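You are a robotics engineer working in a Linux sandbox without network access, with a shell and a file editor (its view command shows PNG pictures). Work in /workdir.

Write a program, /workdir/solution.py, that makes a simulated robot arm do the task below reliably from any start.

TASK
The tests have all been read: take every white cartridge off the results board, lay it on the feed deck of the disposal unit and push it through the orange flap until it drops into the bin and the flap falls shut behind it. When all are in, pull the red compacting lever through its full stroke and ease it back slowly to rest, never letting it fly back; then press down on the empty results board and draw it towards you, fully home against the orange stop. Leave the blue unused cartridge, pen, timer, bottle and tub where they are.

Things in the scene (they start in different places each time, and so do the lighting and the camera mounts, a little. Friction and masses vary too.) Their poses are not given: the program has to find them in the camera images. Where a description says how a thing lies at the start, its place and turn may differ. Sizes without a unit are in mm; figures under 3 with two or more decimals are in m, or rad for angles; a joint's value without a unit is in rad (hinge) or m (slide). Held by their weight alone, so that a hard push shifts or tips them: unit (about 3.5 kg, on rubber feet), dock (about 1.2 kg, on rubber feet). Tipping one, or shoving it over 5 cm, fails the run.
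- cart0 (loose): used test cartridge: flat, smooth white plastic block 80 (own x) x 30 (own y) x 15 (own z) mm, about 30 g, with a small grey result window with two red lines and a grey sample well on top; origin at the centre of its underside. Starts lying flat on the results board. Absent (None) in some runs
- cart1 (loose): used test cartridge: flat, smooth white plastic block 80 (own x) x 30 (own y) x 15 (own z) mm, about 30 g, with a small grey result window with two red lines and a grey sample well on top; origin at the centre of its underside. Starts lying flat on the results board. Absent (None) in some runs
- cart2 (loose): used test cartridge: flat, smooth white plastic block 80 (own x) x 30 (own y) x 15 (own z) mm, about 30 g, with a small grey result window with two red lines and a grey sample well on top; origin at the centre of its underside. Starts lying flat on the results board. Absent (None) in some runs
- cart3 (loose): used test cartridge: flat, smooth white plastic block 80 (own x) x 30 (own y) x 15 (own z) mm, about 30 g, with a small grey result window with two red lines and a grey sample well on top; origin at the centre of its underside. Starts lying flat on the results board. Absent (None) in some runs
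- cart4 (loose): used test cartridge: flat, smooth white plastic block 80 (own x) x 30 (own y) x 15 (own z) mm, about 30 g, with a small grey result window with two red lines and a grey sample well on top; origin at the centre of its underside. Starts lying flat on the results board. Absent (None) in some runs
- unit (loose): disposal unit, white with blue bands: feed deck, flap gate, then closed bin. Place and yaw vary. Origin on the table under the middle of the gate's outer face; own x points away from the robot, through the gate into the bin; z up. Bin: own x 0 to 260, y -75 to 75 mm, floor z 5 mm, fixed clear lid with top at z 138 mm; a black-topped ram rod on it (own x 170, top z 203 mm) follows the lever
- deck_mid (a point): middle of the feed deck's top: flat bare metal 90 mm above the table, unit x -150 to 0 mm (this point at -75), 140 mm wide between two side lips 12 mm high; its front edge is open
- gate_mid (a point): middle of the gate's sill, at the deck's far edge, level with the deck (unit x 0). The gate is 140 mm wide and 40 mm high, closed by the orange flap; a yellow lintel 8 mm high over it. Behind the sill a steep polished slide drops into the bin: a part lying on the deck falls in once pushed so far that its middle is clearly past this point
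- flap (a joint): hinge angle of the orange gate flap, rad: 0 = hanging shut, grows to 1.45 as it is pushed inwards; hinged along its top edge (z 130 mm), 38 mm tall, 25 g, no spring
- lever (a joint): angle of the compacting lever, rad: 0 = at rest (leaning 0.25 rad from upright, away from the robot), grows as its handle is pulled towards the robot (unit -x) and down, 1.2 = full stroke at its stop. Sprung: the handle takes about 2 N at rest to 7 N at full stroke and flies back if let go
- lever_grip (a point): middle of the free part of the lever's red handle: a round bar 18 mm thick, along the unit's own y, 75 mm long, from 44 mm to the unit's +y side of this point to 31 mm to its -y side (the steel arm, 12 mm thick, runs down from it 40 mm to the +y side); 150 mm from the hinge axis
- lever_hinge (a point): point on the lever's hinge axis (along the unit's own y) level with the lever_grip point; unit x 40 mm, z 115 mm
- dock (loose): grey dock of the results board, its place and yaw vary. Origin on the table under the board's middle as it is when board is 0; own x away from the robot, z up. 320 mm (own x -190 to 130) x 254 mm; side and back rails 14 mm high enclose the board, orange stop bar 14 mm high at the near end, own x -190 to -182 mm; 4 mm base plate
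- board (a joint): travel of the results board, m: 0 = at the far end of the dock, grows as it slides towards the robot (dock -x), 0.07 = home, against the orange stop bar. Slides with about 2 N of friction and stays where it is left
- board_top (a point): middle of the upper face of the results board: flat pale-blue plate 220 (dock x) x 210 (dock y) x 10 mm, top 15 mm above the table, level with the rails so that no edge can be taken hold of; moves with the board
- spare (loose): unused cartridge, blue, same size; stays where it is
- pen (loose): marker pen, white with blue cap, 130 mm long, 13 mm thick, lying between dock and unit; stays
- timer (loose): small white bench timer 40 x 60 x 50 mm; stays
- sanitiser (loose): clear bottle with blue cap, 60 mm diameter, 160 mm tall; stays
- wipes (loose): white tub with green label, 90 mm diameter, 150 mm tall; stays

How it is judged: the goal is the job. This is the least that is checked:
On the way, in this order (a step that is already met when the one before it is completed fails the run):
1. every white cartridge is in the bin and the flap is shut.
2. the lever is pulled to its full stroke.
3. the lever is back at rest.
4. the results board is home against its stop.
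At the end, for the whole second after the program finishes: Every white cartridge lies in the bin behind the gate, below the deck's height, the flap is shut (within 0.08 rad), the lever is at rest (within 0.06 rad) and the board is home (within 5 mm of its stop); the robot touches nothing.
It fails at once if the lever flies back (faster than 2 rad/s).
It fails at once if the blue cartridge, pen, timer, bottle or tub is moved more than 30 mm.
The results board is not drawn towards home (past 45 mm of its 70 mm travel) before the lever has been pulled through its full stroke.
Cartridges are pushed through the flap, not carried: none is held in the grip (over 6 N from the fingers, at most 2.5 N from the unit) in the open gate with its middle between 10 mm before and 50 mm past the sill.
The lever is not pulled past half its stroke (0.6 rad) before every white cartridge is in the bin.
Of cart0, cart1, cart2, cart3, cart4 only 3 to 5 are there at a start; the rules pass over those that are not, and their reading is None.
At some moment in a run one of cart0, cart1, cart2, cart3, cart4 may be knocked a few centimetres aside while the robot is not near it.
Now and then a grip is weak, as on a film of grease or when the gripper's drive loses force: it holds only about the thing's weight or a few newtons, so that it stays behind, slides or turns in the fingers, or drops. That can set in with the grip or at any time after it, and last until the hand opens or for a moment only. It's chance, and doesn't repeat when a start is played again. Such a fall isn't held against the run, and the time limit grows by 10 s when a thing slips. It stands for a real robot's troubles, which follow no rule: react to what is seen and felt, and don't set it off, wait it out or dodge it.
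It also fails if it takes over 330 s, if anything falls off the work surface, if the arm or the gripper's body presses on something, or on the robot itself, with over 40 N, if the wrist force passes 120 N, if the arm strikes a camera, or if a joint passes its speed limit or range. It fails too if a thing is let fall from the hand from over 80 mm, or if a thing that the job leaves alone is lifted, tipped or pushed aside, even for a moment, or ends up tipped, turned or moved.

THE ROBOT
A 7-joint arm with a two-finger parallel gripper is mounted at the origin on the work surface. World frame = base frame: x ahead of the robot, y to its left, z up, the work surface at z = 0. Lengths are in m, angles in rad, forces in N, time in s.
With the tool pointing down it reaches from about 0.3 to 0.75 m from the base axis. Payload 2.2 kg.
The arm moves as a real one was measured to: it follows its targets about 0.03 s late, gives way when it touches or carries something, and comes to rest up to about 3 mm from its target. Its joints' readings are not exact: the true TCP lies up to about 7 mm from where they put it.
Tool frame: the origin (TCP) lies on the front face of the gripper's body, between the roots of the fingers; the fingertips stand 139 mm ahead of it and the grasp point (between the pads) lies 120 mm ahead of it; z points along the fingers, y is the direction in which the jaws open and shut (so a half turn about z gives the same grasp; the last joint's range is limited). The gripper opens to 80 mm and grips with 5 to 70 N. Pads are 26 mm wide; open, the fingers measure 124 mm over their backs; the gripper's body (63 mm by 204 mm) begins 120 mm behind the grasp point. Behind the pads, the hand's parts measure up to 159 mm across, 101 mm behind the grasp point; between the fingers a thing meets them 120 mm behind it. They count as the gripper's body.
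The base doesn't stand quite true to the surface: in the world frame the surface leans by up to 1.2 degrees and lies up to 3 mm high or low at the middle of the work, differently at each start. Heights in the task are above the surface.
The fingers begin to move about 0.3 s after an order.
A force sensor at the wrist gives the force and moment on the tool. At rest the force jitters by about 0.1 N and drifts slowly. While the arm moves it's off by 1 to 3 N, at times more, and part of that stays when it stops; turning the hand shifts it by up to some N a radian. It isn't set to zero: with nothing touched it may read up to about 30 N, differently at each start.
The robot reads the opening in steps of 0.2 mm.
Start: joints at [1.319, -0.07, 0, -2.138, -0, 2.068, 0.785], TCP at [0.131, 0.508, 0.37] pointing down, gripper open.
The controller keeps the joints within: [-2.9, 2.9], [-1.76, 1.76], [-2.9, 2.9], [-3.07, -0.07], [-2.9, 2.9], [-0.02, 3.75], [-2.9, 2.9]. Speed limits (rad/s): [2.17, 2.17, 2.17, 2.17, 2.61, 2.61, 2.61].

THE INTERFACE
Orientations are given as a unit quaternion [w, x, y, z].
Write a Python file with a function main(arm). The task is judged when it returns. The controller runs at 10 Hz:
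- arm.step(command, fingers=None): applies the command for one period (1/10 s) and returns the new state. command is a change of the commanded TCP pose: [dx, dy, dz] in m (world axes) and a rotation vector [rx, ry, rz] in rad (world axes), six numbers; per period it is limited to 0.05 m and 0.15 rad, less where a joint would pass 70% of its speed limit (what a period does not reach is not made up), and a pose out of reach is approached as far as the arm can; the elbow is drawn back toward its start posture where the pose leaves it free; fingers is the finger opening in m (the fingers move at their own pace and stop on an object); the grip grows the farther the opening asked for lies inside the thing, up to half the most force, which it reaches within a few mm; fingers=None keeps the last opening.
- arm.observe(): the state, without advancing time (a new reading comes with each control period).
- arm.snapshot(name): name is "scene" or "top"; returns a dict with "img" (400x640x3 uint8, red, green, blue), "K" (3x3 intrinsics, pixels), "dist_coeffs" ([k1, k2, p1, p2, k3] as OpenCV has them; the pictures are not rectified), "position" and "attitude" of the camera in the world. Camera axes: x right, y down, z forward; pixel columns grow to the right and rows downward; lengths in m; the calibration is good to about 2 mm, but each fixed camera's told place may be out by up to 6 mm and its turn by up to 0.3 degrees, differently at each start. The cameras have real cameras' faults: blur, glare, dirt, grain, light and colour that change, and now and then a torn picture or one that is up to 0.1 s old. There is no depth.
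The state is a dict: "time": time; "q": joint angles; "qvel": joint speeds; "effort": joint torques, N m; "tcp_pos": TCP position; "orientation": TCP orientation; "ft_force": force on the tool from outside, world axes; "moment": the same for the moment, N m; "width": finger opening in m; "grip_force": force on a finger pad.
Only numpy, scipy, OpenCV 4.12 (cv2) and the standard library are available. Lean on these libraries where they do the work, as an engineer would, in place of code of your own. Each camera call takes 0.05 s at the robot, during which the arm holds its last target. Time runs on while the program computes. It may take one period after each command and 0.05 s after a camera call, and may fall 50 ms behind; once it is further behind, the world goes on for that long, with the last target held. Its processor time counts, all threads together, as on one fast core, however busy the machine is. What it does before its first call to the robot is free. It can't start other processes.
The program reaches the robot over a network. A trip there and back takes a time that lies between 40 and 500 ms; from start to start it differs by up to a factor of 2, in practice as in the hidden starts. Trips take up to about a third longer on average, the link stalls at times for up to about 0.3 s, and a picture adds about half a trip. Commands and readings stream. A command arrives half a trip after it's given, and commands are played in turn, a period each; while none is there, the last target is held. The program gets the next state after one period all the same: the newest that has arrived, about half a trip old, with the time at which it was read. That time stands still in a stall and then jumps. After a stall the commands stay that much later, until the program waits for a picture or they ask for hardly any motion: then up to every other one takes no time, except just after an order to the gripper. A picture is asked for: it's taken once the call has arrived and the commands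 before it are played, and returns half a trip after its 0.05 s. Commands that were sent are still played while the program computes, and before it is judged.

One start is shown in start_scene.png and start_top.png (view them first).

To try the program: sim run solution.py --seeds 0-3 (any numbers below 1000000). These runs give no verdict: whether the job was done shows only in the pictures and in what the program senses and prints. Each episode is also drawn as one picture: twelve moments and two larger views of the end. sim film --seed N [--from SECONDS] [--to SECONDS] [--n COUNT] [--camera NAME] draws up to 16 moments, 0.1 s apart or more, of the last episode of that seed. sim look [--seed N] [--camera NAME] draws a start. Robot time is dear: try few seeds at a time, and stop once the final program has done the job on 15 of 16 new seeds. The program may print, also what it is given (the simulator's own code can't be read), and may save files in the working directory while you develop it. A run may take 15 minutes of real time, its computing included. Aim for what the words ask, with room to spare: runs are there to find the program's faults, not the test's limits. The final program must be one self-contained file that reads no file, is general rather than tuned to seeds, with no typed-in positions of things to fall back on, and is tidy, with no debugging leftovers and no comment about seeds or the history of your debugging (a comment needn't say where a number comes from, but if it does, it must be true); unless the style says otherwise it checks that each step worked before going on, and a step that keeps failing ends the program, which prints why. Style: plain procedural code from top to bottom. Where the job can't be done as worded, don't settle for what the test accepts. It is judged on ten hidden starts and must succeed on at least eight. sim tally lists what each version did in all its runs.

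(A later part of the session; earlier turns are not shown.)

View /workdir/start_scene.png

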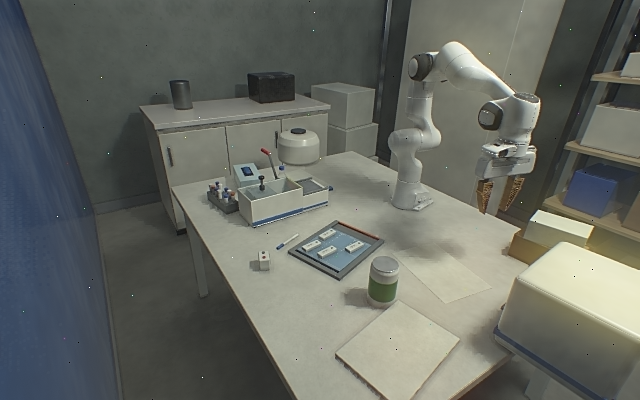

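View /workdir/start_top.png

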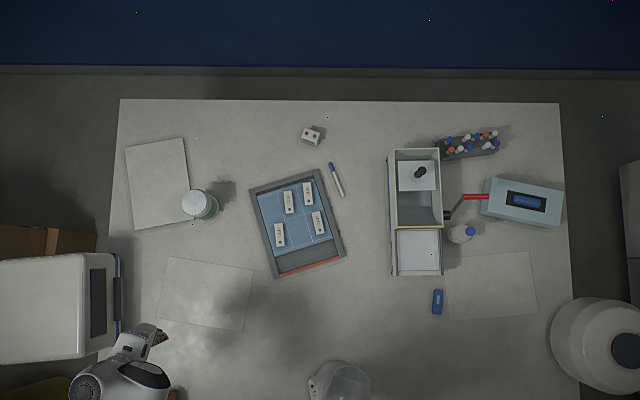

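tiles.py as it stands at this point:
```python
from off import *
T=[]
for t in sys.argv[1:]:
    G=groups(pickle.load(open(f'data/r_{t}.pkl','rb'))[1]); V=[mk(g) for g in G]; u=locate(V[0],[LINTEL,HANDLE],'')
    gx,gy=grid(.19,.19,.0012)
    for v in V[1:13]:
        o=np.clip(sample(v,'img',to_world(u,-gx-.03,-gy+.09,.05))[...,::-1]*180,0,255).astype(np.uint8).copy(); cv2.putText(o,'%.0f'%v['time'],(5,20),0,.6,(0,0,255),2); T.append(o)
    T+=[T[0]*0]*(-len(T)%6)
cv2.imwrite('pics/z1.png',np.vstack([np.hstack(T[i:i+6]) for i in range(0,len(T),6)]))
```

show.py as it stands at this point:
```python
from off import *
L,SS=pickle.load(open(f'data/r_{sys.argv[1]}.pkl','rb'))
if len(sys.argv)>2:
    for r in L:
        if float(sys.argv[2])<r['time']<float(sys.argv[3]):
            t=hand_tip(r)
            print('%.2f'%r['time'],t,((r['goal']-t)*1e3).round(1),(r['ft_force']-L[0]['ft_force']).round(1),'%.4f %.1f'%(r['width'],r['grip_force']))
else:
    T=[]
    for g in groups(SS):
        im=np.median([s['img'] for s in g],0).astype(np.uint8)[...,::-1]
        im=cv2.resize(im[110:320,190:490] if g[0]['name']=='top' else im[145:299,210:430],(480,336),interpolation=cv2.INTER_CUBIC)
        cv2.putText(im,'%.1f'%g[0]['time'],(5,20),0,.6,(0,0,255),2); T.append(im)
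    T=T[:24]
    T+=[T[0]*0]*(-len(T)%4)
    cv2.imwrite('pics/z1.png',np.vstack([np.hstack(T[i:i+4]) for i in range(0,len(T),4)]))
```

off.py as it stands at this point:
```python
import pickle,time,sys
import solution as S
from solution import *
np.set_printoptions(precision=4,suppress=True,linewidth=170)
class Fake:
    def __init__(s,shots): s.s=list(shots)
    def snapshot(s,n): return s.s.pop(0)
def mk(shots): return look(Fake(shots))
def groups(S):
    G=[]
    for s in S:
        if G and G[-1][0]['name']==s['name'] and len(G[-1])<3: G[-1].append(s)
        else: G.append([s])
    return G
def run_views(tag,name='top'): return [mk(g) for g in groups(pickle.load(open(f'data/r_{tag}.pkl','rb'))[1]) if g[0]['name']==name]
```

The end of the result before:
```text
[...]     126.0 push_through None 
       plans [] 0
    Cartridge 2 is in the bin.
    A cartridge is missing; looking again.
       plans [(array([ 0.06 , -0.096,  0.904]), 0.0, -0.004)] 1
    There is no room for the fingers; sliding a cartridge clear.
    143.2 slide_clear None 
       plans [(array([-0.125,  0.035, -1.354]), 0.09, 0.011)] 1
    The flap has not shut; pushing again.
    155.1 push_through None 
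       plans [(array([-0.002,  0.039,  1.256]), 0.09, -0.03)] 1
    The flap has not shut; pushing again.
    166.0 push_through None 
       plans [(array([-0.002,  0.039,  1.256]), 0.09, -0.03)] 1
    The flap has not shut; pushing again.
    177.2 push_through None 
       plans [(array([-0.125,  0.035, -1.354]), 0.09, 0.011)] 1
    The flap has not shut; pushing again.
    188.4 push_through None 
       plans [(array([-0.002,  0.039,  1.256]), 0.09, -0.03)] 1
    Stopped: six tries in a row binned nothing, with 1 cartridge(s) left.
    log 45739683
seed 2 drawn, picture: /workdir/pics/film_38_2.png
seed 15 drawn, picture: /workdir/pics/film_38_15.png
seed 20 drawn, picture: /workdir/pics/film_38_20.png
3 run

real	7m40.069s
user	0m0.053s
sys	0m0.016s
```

```bash
cd /workdir; for t in 57085826 88787438 45739683; do cp data/r_$t.pkl data/r_m$t.pkl; done; python3 tiles.py 57085826 88787438 45739683; python3 show.py 88787438 138.5 145 | awk 'NR%3==0'
```

View /workdir/pics/z1.png

```text
138.74 [ 0.4003 -0.0234  0.0174] [ 0.2 -0.6 -3.7] [ 0.3 -0.5  0.5] 0.0039 0.0
139.03 [ 0.4003 -0.0234  0.013 ] [ 0.3 -0.6 -3.9] [ 0.1 -0.7 -0.1] 0.0039 0.0
139.34 [ 0.4008 -0.0235  0.0109] [-0.3 -0.5 -3.3] [-1.8 -0.3  8.3] 0.0039 4.1
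139.64 [ 0.401  -0.0236  0.0109] [-0.4 -0.4 -2.8] [-1.5 -0.3  8.1] 0.0039 4.0
139.94 [ 0.4012 -0.0236  0.0111] [-0.6 -0.4 -2. ] [-1.5 -0.2  7.5] 0.0039 3.6
140.24 [ 0.4007 -0.0237  0.0114] [-6.  -0.3 -1.7] [1.3 0.  5.2] 0.0039 2.5
140.53 [ 0.3955 -0.0241  0.0115] [-6.7  0.1 -2.1] [ 1.6 -0.5  4.1] 0.0039 1.9
140.83 [ 0.39   -0.0241  0.0114] [-7.   0.1 -2.3] [ 1.6 -0.4  4.5] 0.0039 2.2
141.13 [ 0.3844 -0.024   0.0113] [-7.2  0.  -2.4] [ 2.1 -0.1  4.7] 0.0039 2.4
141.43 [ 0.3786 -0.0239  0.0112] [-7.3 -0.1 -2.5] [ 2.  -0.4  4.9] 0.0039 2.5
141.73 [ 0.3728 -0.0238  0.0111] [-7.3 -0.2 -2.4] [1.9 0.2 5.2] 0.0039 2.6
142.03 [ 0.3667 -0.0238  0.011 ] [-7.1 -0.2 -2.4] [1.9 0.2 5.3] 0.0039 2.6
142.33 [ 0.3612 -0.0242  0.011 ] [-7.4  0.2 -2.3] [ 2.2 -0.2  5.1] 0.0039 2.4
142.63 [ 0.3547 -0.0242  0.0106] [-6.8  0.2 -2.2] [ 1.7 -0.3  4.1] 0.0039 1.9
142.93 [ 0.346  -0.0241  0.0085] [-4.   0.1 -0.8] [ 0.1 -0.6 -0.5] 0.0039 0.0
143.24 [ 0.3398 -0.0241  0.0072] [-3.6  0.1 -1.1] [ 0.2 -0.3  0. ] 0.0039 0.0
143.53 [ 0.3341 -0.0241  0.0056] [-3.8  0.1 -1. ] [ 0.1 -0.2  0.1] 0.0039 0.0
143.83 [ 0.3283 -0.0241  0.004 ] [-3.8  0.1 -1. ] [-0.1 -0.3  0.3] 0.0039 0.0
144.13 [ 0.3224 -0.024   0.0025] [-1.8  0.  -0.5] [-0.2 -0.8  0.5] 0.0039 0.0
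144.44 [ 0.3206 -0.0241  0.0022] [-0.1  0.   1.3] [-0.3 -0.7 -0.1] 0.0039 0.0
144.73 [ 0.3217 -0.0243  0.0089] [-1.2  0.3 10.5] [-0.1 -0.8 -0.9] 0.0039 0.0
```

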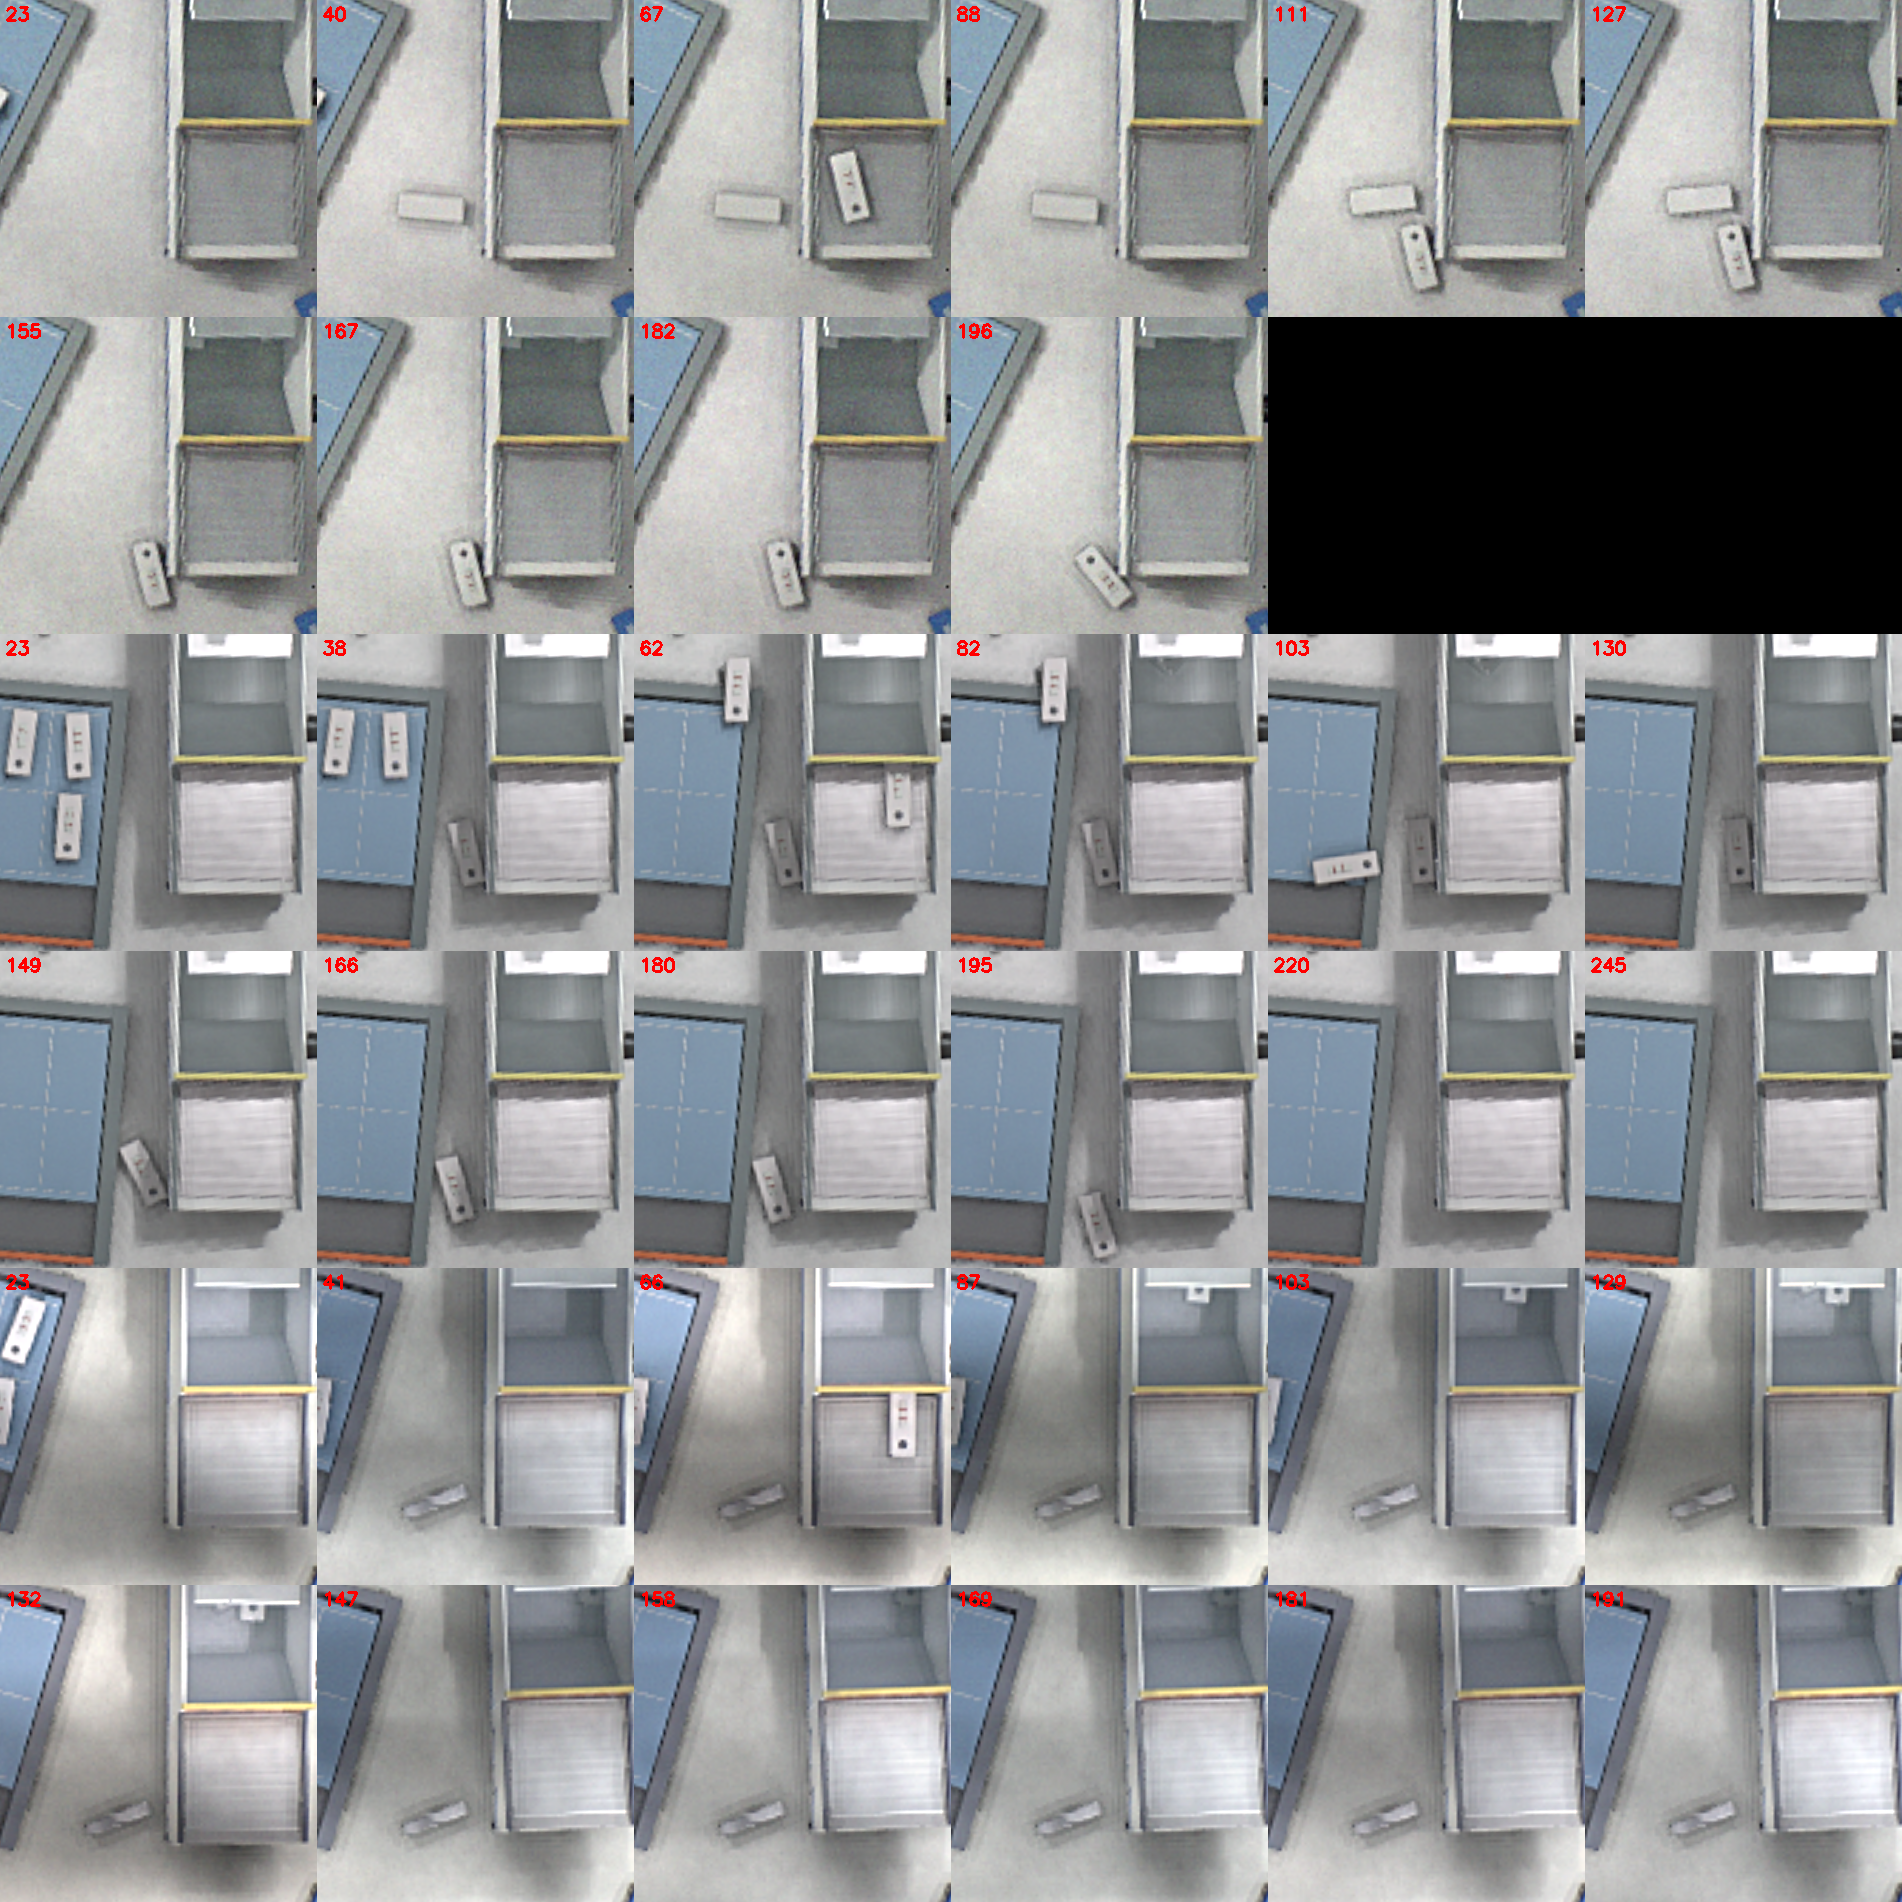

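```bash
cd /workdir; cat > v12.py <<'E'
from off import *
from multiprocessing import Pool
def job(a):
    t,idx=a; V=run_views(t); u=locate(V[0],[LINTEL,HANDLE],''); k=locate(V[0],[STOP,DOCK],''); out=''
    for i in idx:
        v=V[i]; out+=f'{t} {i}\n'
        ends = np.array([k[:2] + 0.24, k[:2] - 0.27, unit_blocks(u)[0][0][:2] - (0.18, 0.1)])
        bench = (np.r_[(ends.min(axis=0) + ends.max(axis=0)) / 2, 0.0], *np.ptp(ends, axis=0))
        for floor,area in ((.09,(unit_blocks(u)[0][0],.15,.14)),(0,bench)):
            c=v['dark']-V[1 if floor else 0]['dark']; w=dict(v,white=-c,dark=c)
            P=cart_patches(floor); side=('white',0,0,floor+.03,.08,.015)
            for n,pp in (('up',P),('dn',P[:1]),('sd',[side])):
                for p,s in search(w,pp,area,.06,() if floor else unit_blocks(u)+[dock_block(k)]):
                    pl=outline_score(v,pp,p,(0,0),.001).item(); x,y=grid(.036,pp[0][5]/2-.004,.0012); m=(abs(y)>.008)|(abs(x)>.032)|(n!='up')
                    b=sample(v,'white',to_world(p,x,y,pp[0][3]))[m]; bd=sample(w,'white',to_world(p,x,y,pp[0][3]))[m]
                    q=np.sqrt(max(s*pl,0))
                    if q>.065: out+='    %s %s %s q %.2f (d %.2f p %.2f) min d %.2f p %.2f std %.3f/%.3f  Q %.2f\n'%(floor,n,np.round(np.r_[to_local(u,p),fold(p[2])],2),q,s,pl,np.min(edge_contrasts(w,pp[0],p,(0,0),.001)),np.min(edge_contrasts(v,pp[0],p,(0,0),.001)),b.std(),bd.std(),q-b.std())
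    return out
with Pool(4) as p:
    print(''.join(p.map(job,[('m57085826',(2,5,7,10)),('m88787438',(3,5,7)),('m45739683',(2,3,6,7)),('k57085826',(3,)),('k61027308',(3,)),('k99026303',(4,)),('k64172872',(4,)),('98577215',(4,)),('74802153',(5,))],1)))
E
python3 v12.py
```

```text
m57085826 2
    0 up [-0.09  0.12 -1.47] q 0.09 (d 0.09 p 0.10) min d -0.04 p 0.01 std 0.153/0.108  Q -0.06
    0 up [-0.14  0.08  1.12] q 0.07 (d 0.06 p 0.07) min d -0.00 p -0.00 std 0.169/0.064  Q -0.10
    0 dn [-0.09  0.14 -1.57] q 0.19 (d 0.19 p 0.19) min d 0.10 p 0.11 std 0.025/0.032  Q 0.16
    0 sd [-0.09  0.14  1.39] q 0.13 (d 0.13 p 0.13) min d 0.06 p 0.05 std 0.023/0.032  Q 0.11
m57085826 5
    0.09 up [-0.14  0.07  1.24] q 0.13 (d 0.13 p 0.13) min d -0.04 p -0.10 std 0.299/0.183  Q -0.17
    0.09 dn [-0.13  0.05 -1.53] q 0.08 (d 0.06 p 0.10) min d 0.01 p 0.00 std 0.195/0.033  Q -0.12
    0.09 sd [-0.14  0.05  1.37] q 0.10 (d 0.06 p 0.17) min d 0.00 p 0.07 std 0.204/0.029  Q -0.10
    0 up [-0.15  0.1   0.33] q 0.39 (d 0.39 p 0.39) min d 0.21 p 0.20 std 0.056/0.058  Q 0.33
    0 up [-0.05  0.09 -0.12] q 0.10 (d 0.10 p 0.10) min d -0.03 p -0.11 std 0.152/0.137  Q -0.05
    0 up [-0.08  0.15  1.22] q 0.07 (d 0.07 p 0.07) min d -0.08 p -0.07 std 0.153/0.152  Q -0.08
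    0 dn [-0.15  0.1   0.33] q 0.29 (d 0.29 p 0.30) min d 0.21 p 0.20 std 0.136/0.146  Q 0.16
    0 dn [-0.08  0.14 -1.37] q 0.26 (d 0.26 p 0.26) min d 0.17 p 0.17 std 0.028/0.038  Q 0.23
    0 sd [-0.08  0.14 -1.57] q 0.18 (d 0.18 p 0.18) min d 0.07 p 0.07 std 0.023/0.039  Q 0.16
    0 sd [-0.15  0.09  0.37] q 0.17 (d 0.16 p 0.17) min d -0.10 p -0.11 std 0.152/0.160  Q 0.01
    0 sd [-0.11  0.08  0.25] q 0.11 (d 0.08 p 0.13) min d 0.01 p -0.01 std 0.175/0.050  Q -0.07
m57085826 7
    0.09 up [-0.14  0.07  1.2 ] q 0.12 (d 0.13 p 0.12) min d -0.05 p -0.06 std 0.281/0.175  Q -0.16
    0 up [-0.15  0.1   0.33] q 0.36 (d 0.36 p 0.36) min d 0.14 p 0.14 std 0.048/0.049  Q 0.31
    0 dn [-0.15  0.1   0.35] q 0.26 (d 0.26 p 0.27) min d 0.14 p 0.14 std 0.127/0.139  Q 0.13
    0 sd [-0.15  0.09  0.37] q 0.15 (d 0.15 p 0.15) min d -0.09 p -0.10 std 0.143/0.155  Q 0.01
    0 sd [-0.11  0.07  0.19] q 0.11 (d 0.07 p 0.18) min d -0.01 p 0.03 std 0.157/0.037  Q -0.04
m57085826 10
    0.09 up [-0.13  0.07 -0.04] q 0.12 (d 0.13 p 0.11) min d -0.04 p -0.07 std 0.210/0.100  Q -0.09
    0.09 dn [-0.15  0.07 -0.69] q 0.07 (d 0.08 p 0.06) min d 0.01 p -0.00 std 0.204/0.142  Q -0.13
    0 up [-0.15  0.09  0.75] q 0.35 (d 0.35 p 0.35) min d 0.15 p 0.12 std 0.058/0.034  Q 0.30
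    0 dn [-0.15  0.09  0.77] q 0.25 (d 0.25 p 0.25) min d 0.19 p 0.16 std 0.137/0.144  Q 0.11
    0 sd [-0.15  0.09  0.79] q 0.15 (d 0.16 p 0.15) min d -0.08 p -0.09 std 0.141/0.151  Q 0.01
m88787438 3
    0.09 up [-0.03 -0.03 -0.08] q 0.24 (d 0.20 p 0.29) min d -0.05 p 0.13 std 0.220/0.133  Q 0.02
    0.09 dn [-0.03 -0.03 -0.1 ] q 0.16 (d 0.12 p 0.23) min d 0.02 p 0.11 std 0.220/0.183  Q -0.06
    0.09 sd [-0.01 -0.    1.28] q 0.07 (d 0.10 p 0.05) min d 0.02 p -0.11 std 0.193/0.155  Q -0.12
    0 up [-0.1   0.1   0.12] q 0.19 (d 0.19 p 0.19) min d 0.11 p 0.10 std 0.098/0.060  Q 0.09
    0 up [ 0.11  0.16 -0.2 ] q 0.12 (d 0.15 p 0.09) min d -0.03 p -0.03 std 0.094/0.301  Q 0.02
    0 dn [ 0.12  0.16 -0.18] q 0.17 (d 0.19 p 0.15) min d -0.03 p -0.03 std 0.092/0.251  Q 0.08
    0 dn [-0.1   0.1   0.12] q 0.13 (d 0.13 p 0.13) min d 0.11 p 0.10 std 0.104/0.087  Q 0.03
    0 sd [ 0.11  0.14 -0.31] q 0.10 (d 0.11 p 0.09) min d -0.02 p 0.00 std 0.136/0.238  Q -0.04
    0 sd [-0.1   0.11  0.16] q 0.09 (d 0.10 p 0.09) min d -0.05 p -0.04 std 0.134/0.109  Q -0.04
m88787438 5
    0.09 up [-0.12  0.07  1.47] q 0.09 (d 0.09 p 0.09) min d 0.00 p -0.03 std 0.168/0.035  Q -0.08
    0 up [-0.12  0.14  1.41] q 0.21 (d 0.19 p 0.24) min d 0.02 p 0.05 std 0.201/0.217  Q 0.01
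    0 dn [-0.11  0.12 -1.51] q 0.10 (d 0.11 p 0.09) min d 0.08 p 0.02 std 0.182/0.169  Q -0.08
    0 sd [-0.1   0.12 -1.37] q 0.09 (d 0.11 p 0.08) min d 0.03 p 0.02 std 0.176/0.163  Q -0.08
m88787438 7
    0 up [-0.11  0.11  0.33] q 0.24 (d 0.24 p 0.25) min d 0.12 p 0.16 std 0.163/0.085  Q 0.08
    0 up [0.2  0.08 1.06] q 0.07 (d 0.08 p 0.07) min d -0.01 p -0.10 std 0.263/0.100  Q -0.19
    0 dn [-0.11  0.11  0.33] q 0.23 (d 0.22 p 0.24) min d 0.15 p 0.19 std 0.173/0.116  Q 0.06
    0 sd [-0.11  0.11  0.39] q 0.13 (d 0.13 p 0.14) min d -0.06 p -0.02 std 0.196/0.129  Q -0.07
m45739683 2
    0 up [-0.11  0.1   1.18] q 0.07 (d 0.08 p 0.06) min d -0.05 p -0.05 std 0.161/0.236  Q -0.09
    0 up [-0.13  0.1   1.28] q 0.08 (d 0.08 p 0.09) min d -0.03 p -0.04 std 0.120/0.208  Q -0.04
    0 sd [-0.11  0.1  -1.22] q 0.16 (d 0.15 p 0.17) min d 0.10 p 0.10 std 0.161/0.136  Q -0.00
m45739683 3
    0.09 up [-0.03 -0.03 -0.02] q 0.37 (d 0.38 p 0.36) min d 0.11 p 0.05 std 0.054/0.119  Q 0.31
    0.09 up [-0.01  0.04  1.22] q 0.08 (d 0.08 p 0.08) min d 0.01 p -0.01 std 0.216/0.073  Q -0.14
    0.09 dn [-0.03 -0.03  0.  ] q 0.22 (d 0.23 p 0.22) min d 0.11 p 0.05 std 0.174/0.213  Q 0.05
    0.09 dn [-0.02  0.03 -1.57] q 0.07 (d 0.08 p 0.05) min d 0.03 p -0.22 std 0.083/0.047  Q -0.02
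    0.09 sd [-0.01 -0.   -1.47] q 0.08 (d 0.12 p 0.05) min d 0.02 p -0.01 std 0.206/0.195  Q -0.13
    0.09 sd [-0.06 -0.04  0.82] q 0.07 (d 0.09 p 0.06) min d 0.03 p -0.25 std 0.260/0.125  Q -0.19
    0 up [-0.05 -0.08 -1.45] q 0.23 (d 0.23 p 0.23) min d -0.00 p -0.01 std 0.239/0.132  Q -0.01
    0 up [-0.01 -0.08  1.47] q 0.12 (d 0.12 p 0.11) min d -0.00 p -0.02 std 0.249/0.179  Q -0.13
    0 up [ 0.06 -0.09  0.88] q 0.14 (d 0.10 p 0.21) min d -0.12 p -0.35 std 0.351/0.120  Q -0.21
    0 up [ 0.16  0.22 -0.19] q 0.09 (d 0.07 p 0.13) min d 0.01 p 0.02 std 0.281/0.103  Q -0.19
    0 dn [-0.05 -0.08  1.53] q 0.07 (d 0.07 p 0.08) min d -0.01 p -0.02 std 0.264/0.181  Q -0.19
    0 sd [-0.11  0.1  -1.22] q 0.12 (d 0.11 p 0.13) min d 0.07 p 0.07 std 0.126/0.166  Q -0.00
    0 sd [ 0.03 -0.08 -0.75] q 0.12 (d 0.10 p 0.14) min d 0.03 p 0.07 std 0.319/0.156  Q -0.20
    0 sd [ 0.1  -0.1   0.98] q 0.09 (d 0.06 p 0.14) min d 0.01 p -0.03 std 0.280/0.106  Q -0.19
m45739683 6
    0 up [ 0.02 -0.1  -0.49] q 0.11 (d 0.07 p 0.18) min d -0.02 p -0.15 std 0.279/0.082  Q -0.17
    0 sd [-0.11  0.1  -1.26] q 0.13 (d 0.12 p 0.13) min d 0.09 p 0.07 std 0.147/0.142  Q -0.02
m45739683 7
    0 up [ 0.06 -0.1   0.9 ] q 0.15 (d 0.10 p 0.21) min d -0.11 p -0.34 std 0.375/0.137  Q -0.23
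    0 up [-0.08  0.08 -0.9 ] q 0.07 (d 0.07 p 0.06) min d -0.04 p -0.09 std 0.155/0.093  Q -0.09
    0 up [ 0.14 -0.07  1.47] q 0.07 (d 0.06 p 0.09) min d -0.00 p -0.01 std 0.296/0.143  Q -0.22
    0 dn [-0.02 -0.07 -0.02] q 0.09 (d 0.07 p 0.11) min d 0.01 p 0.01 std 0.149/0.063  Q -0.06
    0 sd [-0.11  0.1  -1.24] q 0.14 (d 0.13 p 0.15) min d 0.07 p 0.08 std 0.138/0.165  Q -0.00
    0 sd [ 0.08 -0.09  0.53] q 0.11 (d 0.07 p 0.17) min d 0.03 p 0.08 std 0.233/0.080  Q -0.13
k57085826 3
    0.09 up [-0.07  0.03  0.33] q 0.48 (d 0.48 p 0.48) min d 0.38 p 0.37 std 0.042/0.058  Q 0.44
    0.09 up [-0.12  0.07  1.22] q 0.08 (d 0.09 p 0.08) min d -0.03 p -0.03 std 0.207/0.143  Q -0.12
    0.09 dn [-0.07  0.03  0.33] q 0.50 (d 0.50 p 0.50) min d 0.43 p 0.42 std 0.133/0.155  Q 0.37
    0.09 sd [-0.07  0.04  0.29] q 0.28 (d 0.28 p 0.28) min d 0.07 p 0.08 std 0.051/0.067  Q 0.23
    0 up [-0.08  0.07 -0.3 ] q 0.11 (d 0.11 p 0.11) min d -0.01 p -0.00 std 0.266/0.161  Q -0.15
    0 up [-0.14  0.14  0.57] q 0.08 (d 0.08 p 0.08) min d -0.02 p -0.02 std 0.168/0.175  Q -0.09
    0 up [-0.14  0.09  0.71] q 0.07 (d 0.07 p 0.07) min d -0.01 p 0.00 std 0.223/0.202  Q -0.15
    0 dn [-0.1   0.13 -1.37] q 0.09 (d 0.09 p 0.09) min d -0.05 p -0.04 std 0.105/0.114  Q -0.01
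    0 sd [-0.11  0.13 -1.37] q 0.24 (d 0.24 p 0.23) min d 0.10 p 0.07 std 0.037/0.072  Q 0.20
k61027308 3
    0.09 up [-0.03 -0.03 -0.1 ] q 0.24 (d 0.22 p 0.26) min d -0.09 p 0.07 std 0.257/0.124  Q -0.02
    0.09 dn [-0.03 -0.03 -0.08] q 0.17 (d 0.13 p 0.21) min d 0.07 p 0.14 std 0.257/0.178  Q -0.09
    0.09 sd [-0.03 -0.02 -0.1 ] q 0.13 (d 0.10 p 0.16) min d -0.08 p -0.05 std 0.259/0.151  Q -0.13
    0 up [-0.    0.23 -0.53] q 0.39 (d 0.39 p 0.39) min d 0.26 p 0.25 std 0.034/0.063  Q 0.36
    0 up [-0.07  0.19 -0.23] q 0.35 (d 0.36 p 0.35) min d 0.23 p 0.21 std 0.026/0.030  Q 0.33
    0 dn [-0.    0.23 -0.53] q 0.33 (d 0.33 p 0.33) min d 0.26 p 0.24 std 0.134/0.144  Q 0.20
    0 dn [-0.07  0.19 -0.23] q 0.27 (d 0.27 p 0.27) min d 0.20 p 0.18 std 0.143/0.151  Q 0.13
    0 sd [-0.    0.24 -0.61] q 0.21 (d 0.20 p 0.21) min d 0.06 p 0.05 std 0.072/0.098  Q 0.13
    0 sd [-0.07  0.19 -0.31] q 0.16 (d 0.16 p 0.16) min d 0.06 p 0.06 std 0.079/0.085  Q 0.08
k99026303 4
    0.09 up [-0.1   0.02  0.69] q 0.28 (d 0.28 p 0.29) min d 0.17 p 0.18 std 0.021/0.030  Q 0.26
    0.09 dn [-0.1   0.02  0.67] q 0.26 (d 0.25 p 0.26) min d 0.18 p 0.19 std 0.089/0.100  Q 0.17
    0.09 sd [-0.1   0.03  0.65] q 0.16 (d 0.16 p 0.16) min d 0.05 p 0.05 std 0.023/0.032  Q 0.14
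    0 up [-0.18  0.14  0.77] q 0.27 (d 0.27 p 0.28) min d 0.12 p 0.13 std 0.021/0.028  Q 0.25
    0 up [-0.16 -0.02  0.39] q 0.09 (d 0.08 p 0.10) min d -0.01 p -0.00 std 0.066/0.066  Q 0.02
    0 dn [-0.18  0.14  0.79] q 0.21 (d 0.20 p 0.21) min d 0.10 p 0.11 std 0.093/0.099  Q 0.11
    0 sd [-0.18  0.14  0.79] q 0.13 (d 0.13 p 0.13) min d -0.08 p -0.05 std 0.089/0.097  Q 0.04
k64172872 4
    0.09 up [-0.09  0.02  0.75] q 0.13 (d 0.13 p 0.13) min d 0.05 p 0.03 std 0.028/0.030  Q 0.10
    0.09 dn [-0.09  0.02  0.73] q 0.08 (d 0.09 p 0.08) min d 0.05 p 0.03 std 0.055/0.058  Q 0.03
98577215 4
    0 up [0.12 0.46 0.77] q 0.08 (d 0.07 p 0.08) min d -0.06 p -0.07 std 0.266/0.131  Q -0.19
    0 up [0.11 0.36 0.39] q 0.07 (d 0.08 p 0.06) min d -0.02 p -0.01 std 0.312/0.143  Q -0.25
    0 up [0.19 0.3  0.83] q 0.11 (d 0.06 p 0.21) min d 0.01 p -0.01 std 0.148/0.032  Q -0.03
    0 up [0.12 0.41 0.81] q 0.07 (d 0.06 p 0.07) min d -0.04 p -0.05 std 0.246/0.111  Q -0.18
    0 dn [-0.12  0.61 -0.59] q 0.07 (d 0.07 p 0.07) min d 0.02 p 0.02 std 0.144/0.121  Q -0.07
    0 sd [-0.13  0.6  -0.78] q 0.09 (d 0.09 p 0.09) min d 0.04 p 0.04 std 0.165/0.131  Q -0.08
74802153 5
    0 up [ 0.18  0.08 -1.41] q 0.08 (d 0.07 p 0.09) min d -0.00 p -0.01 std 0.239/0.052  Q -0.16
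```

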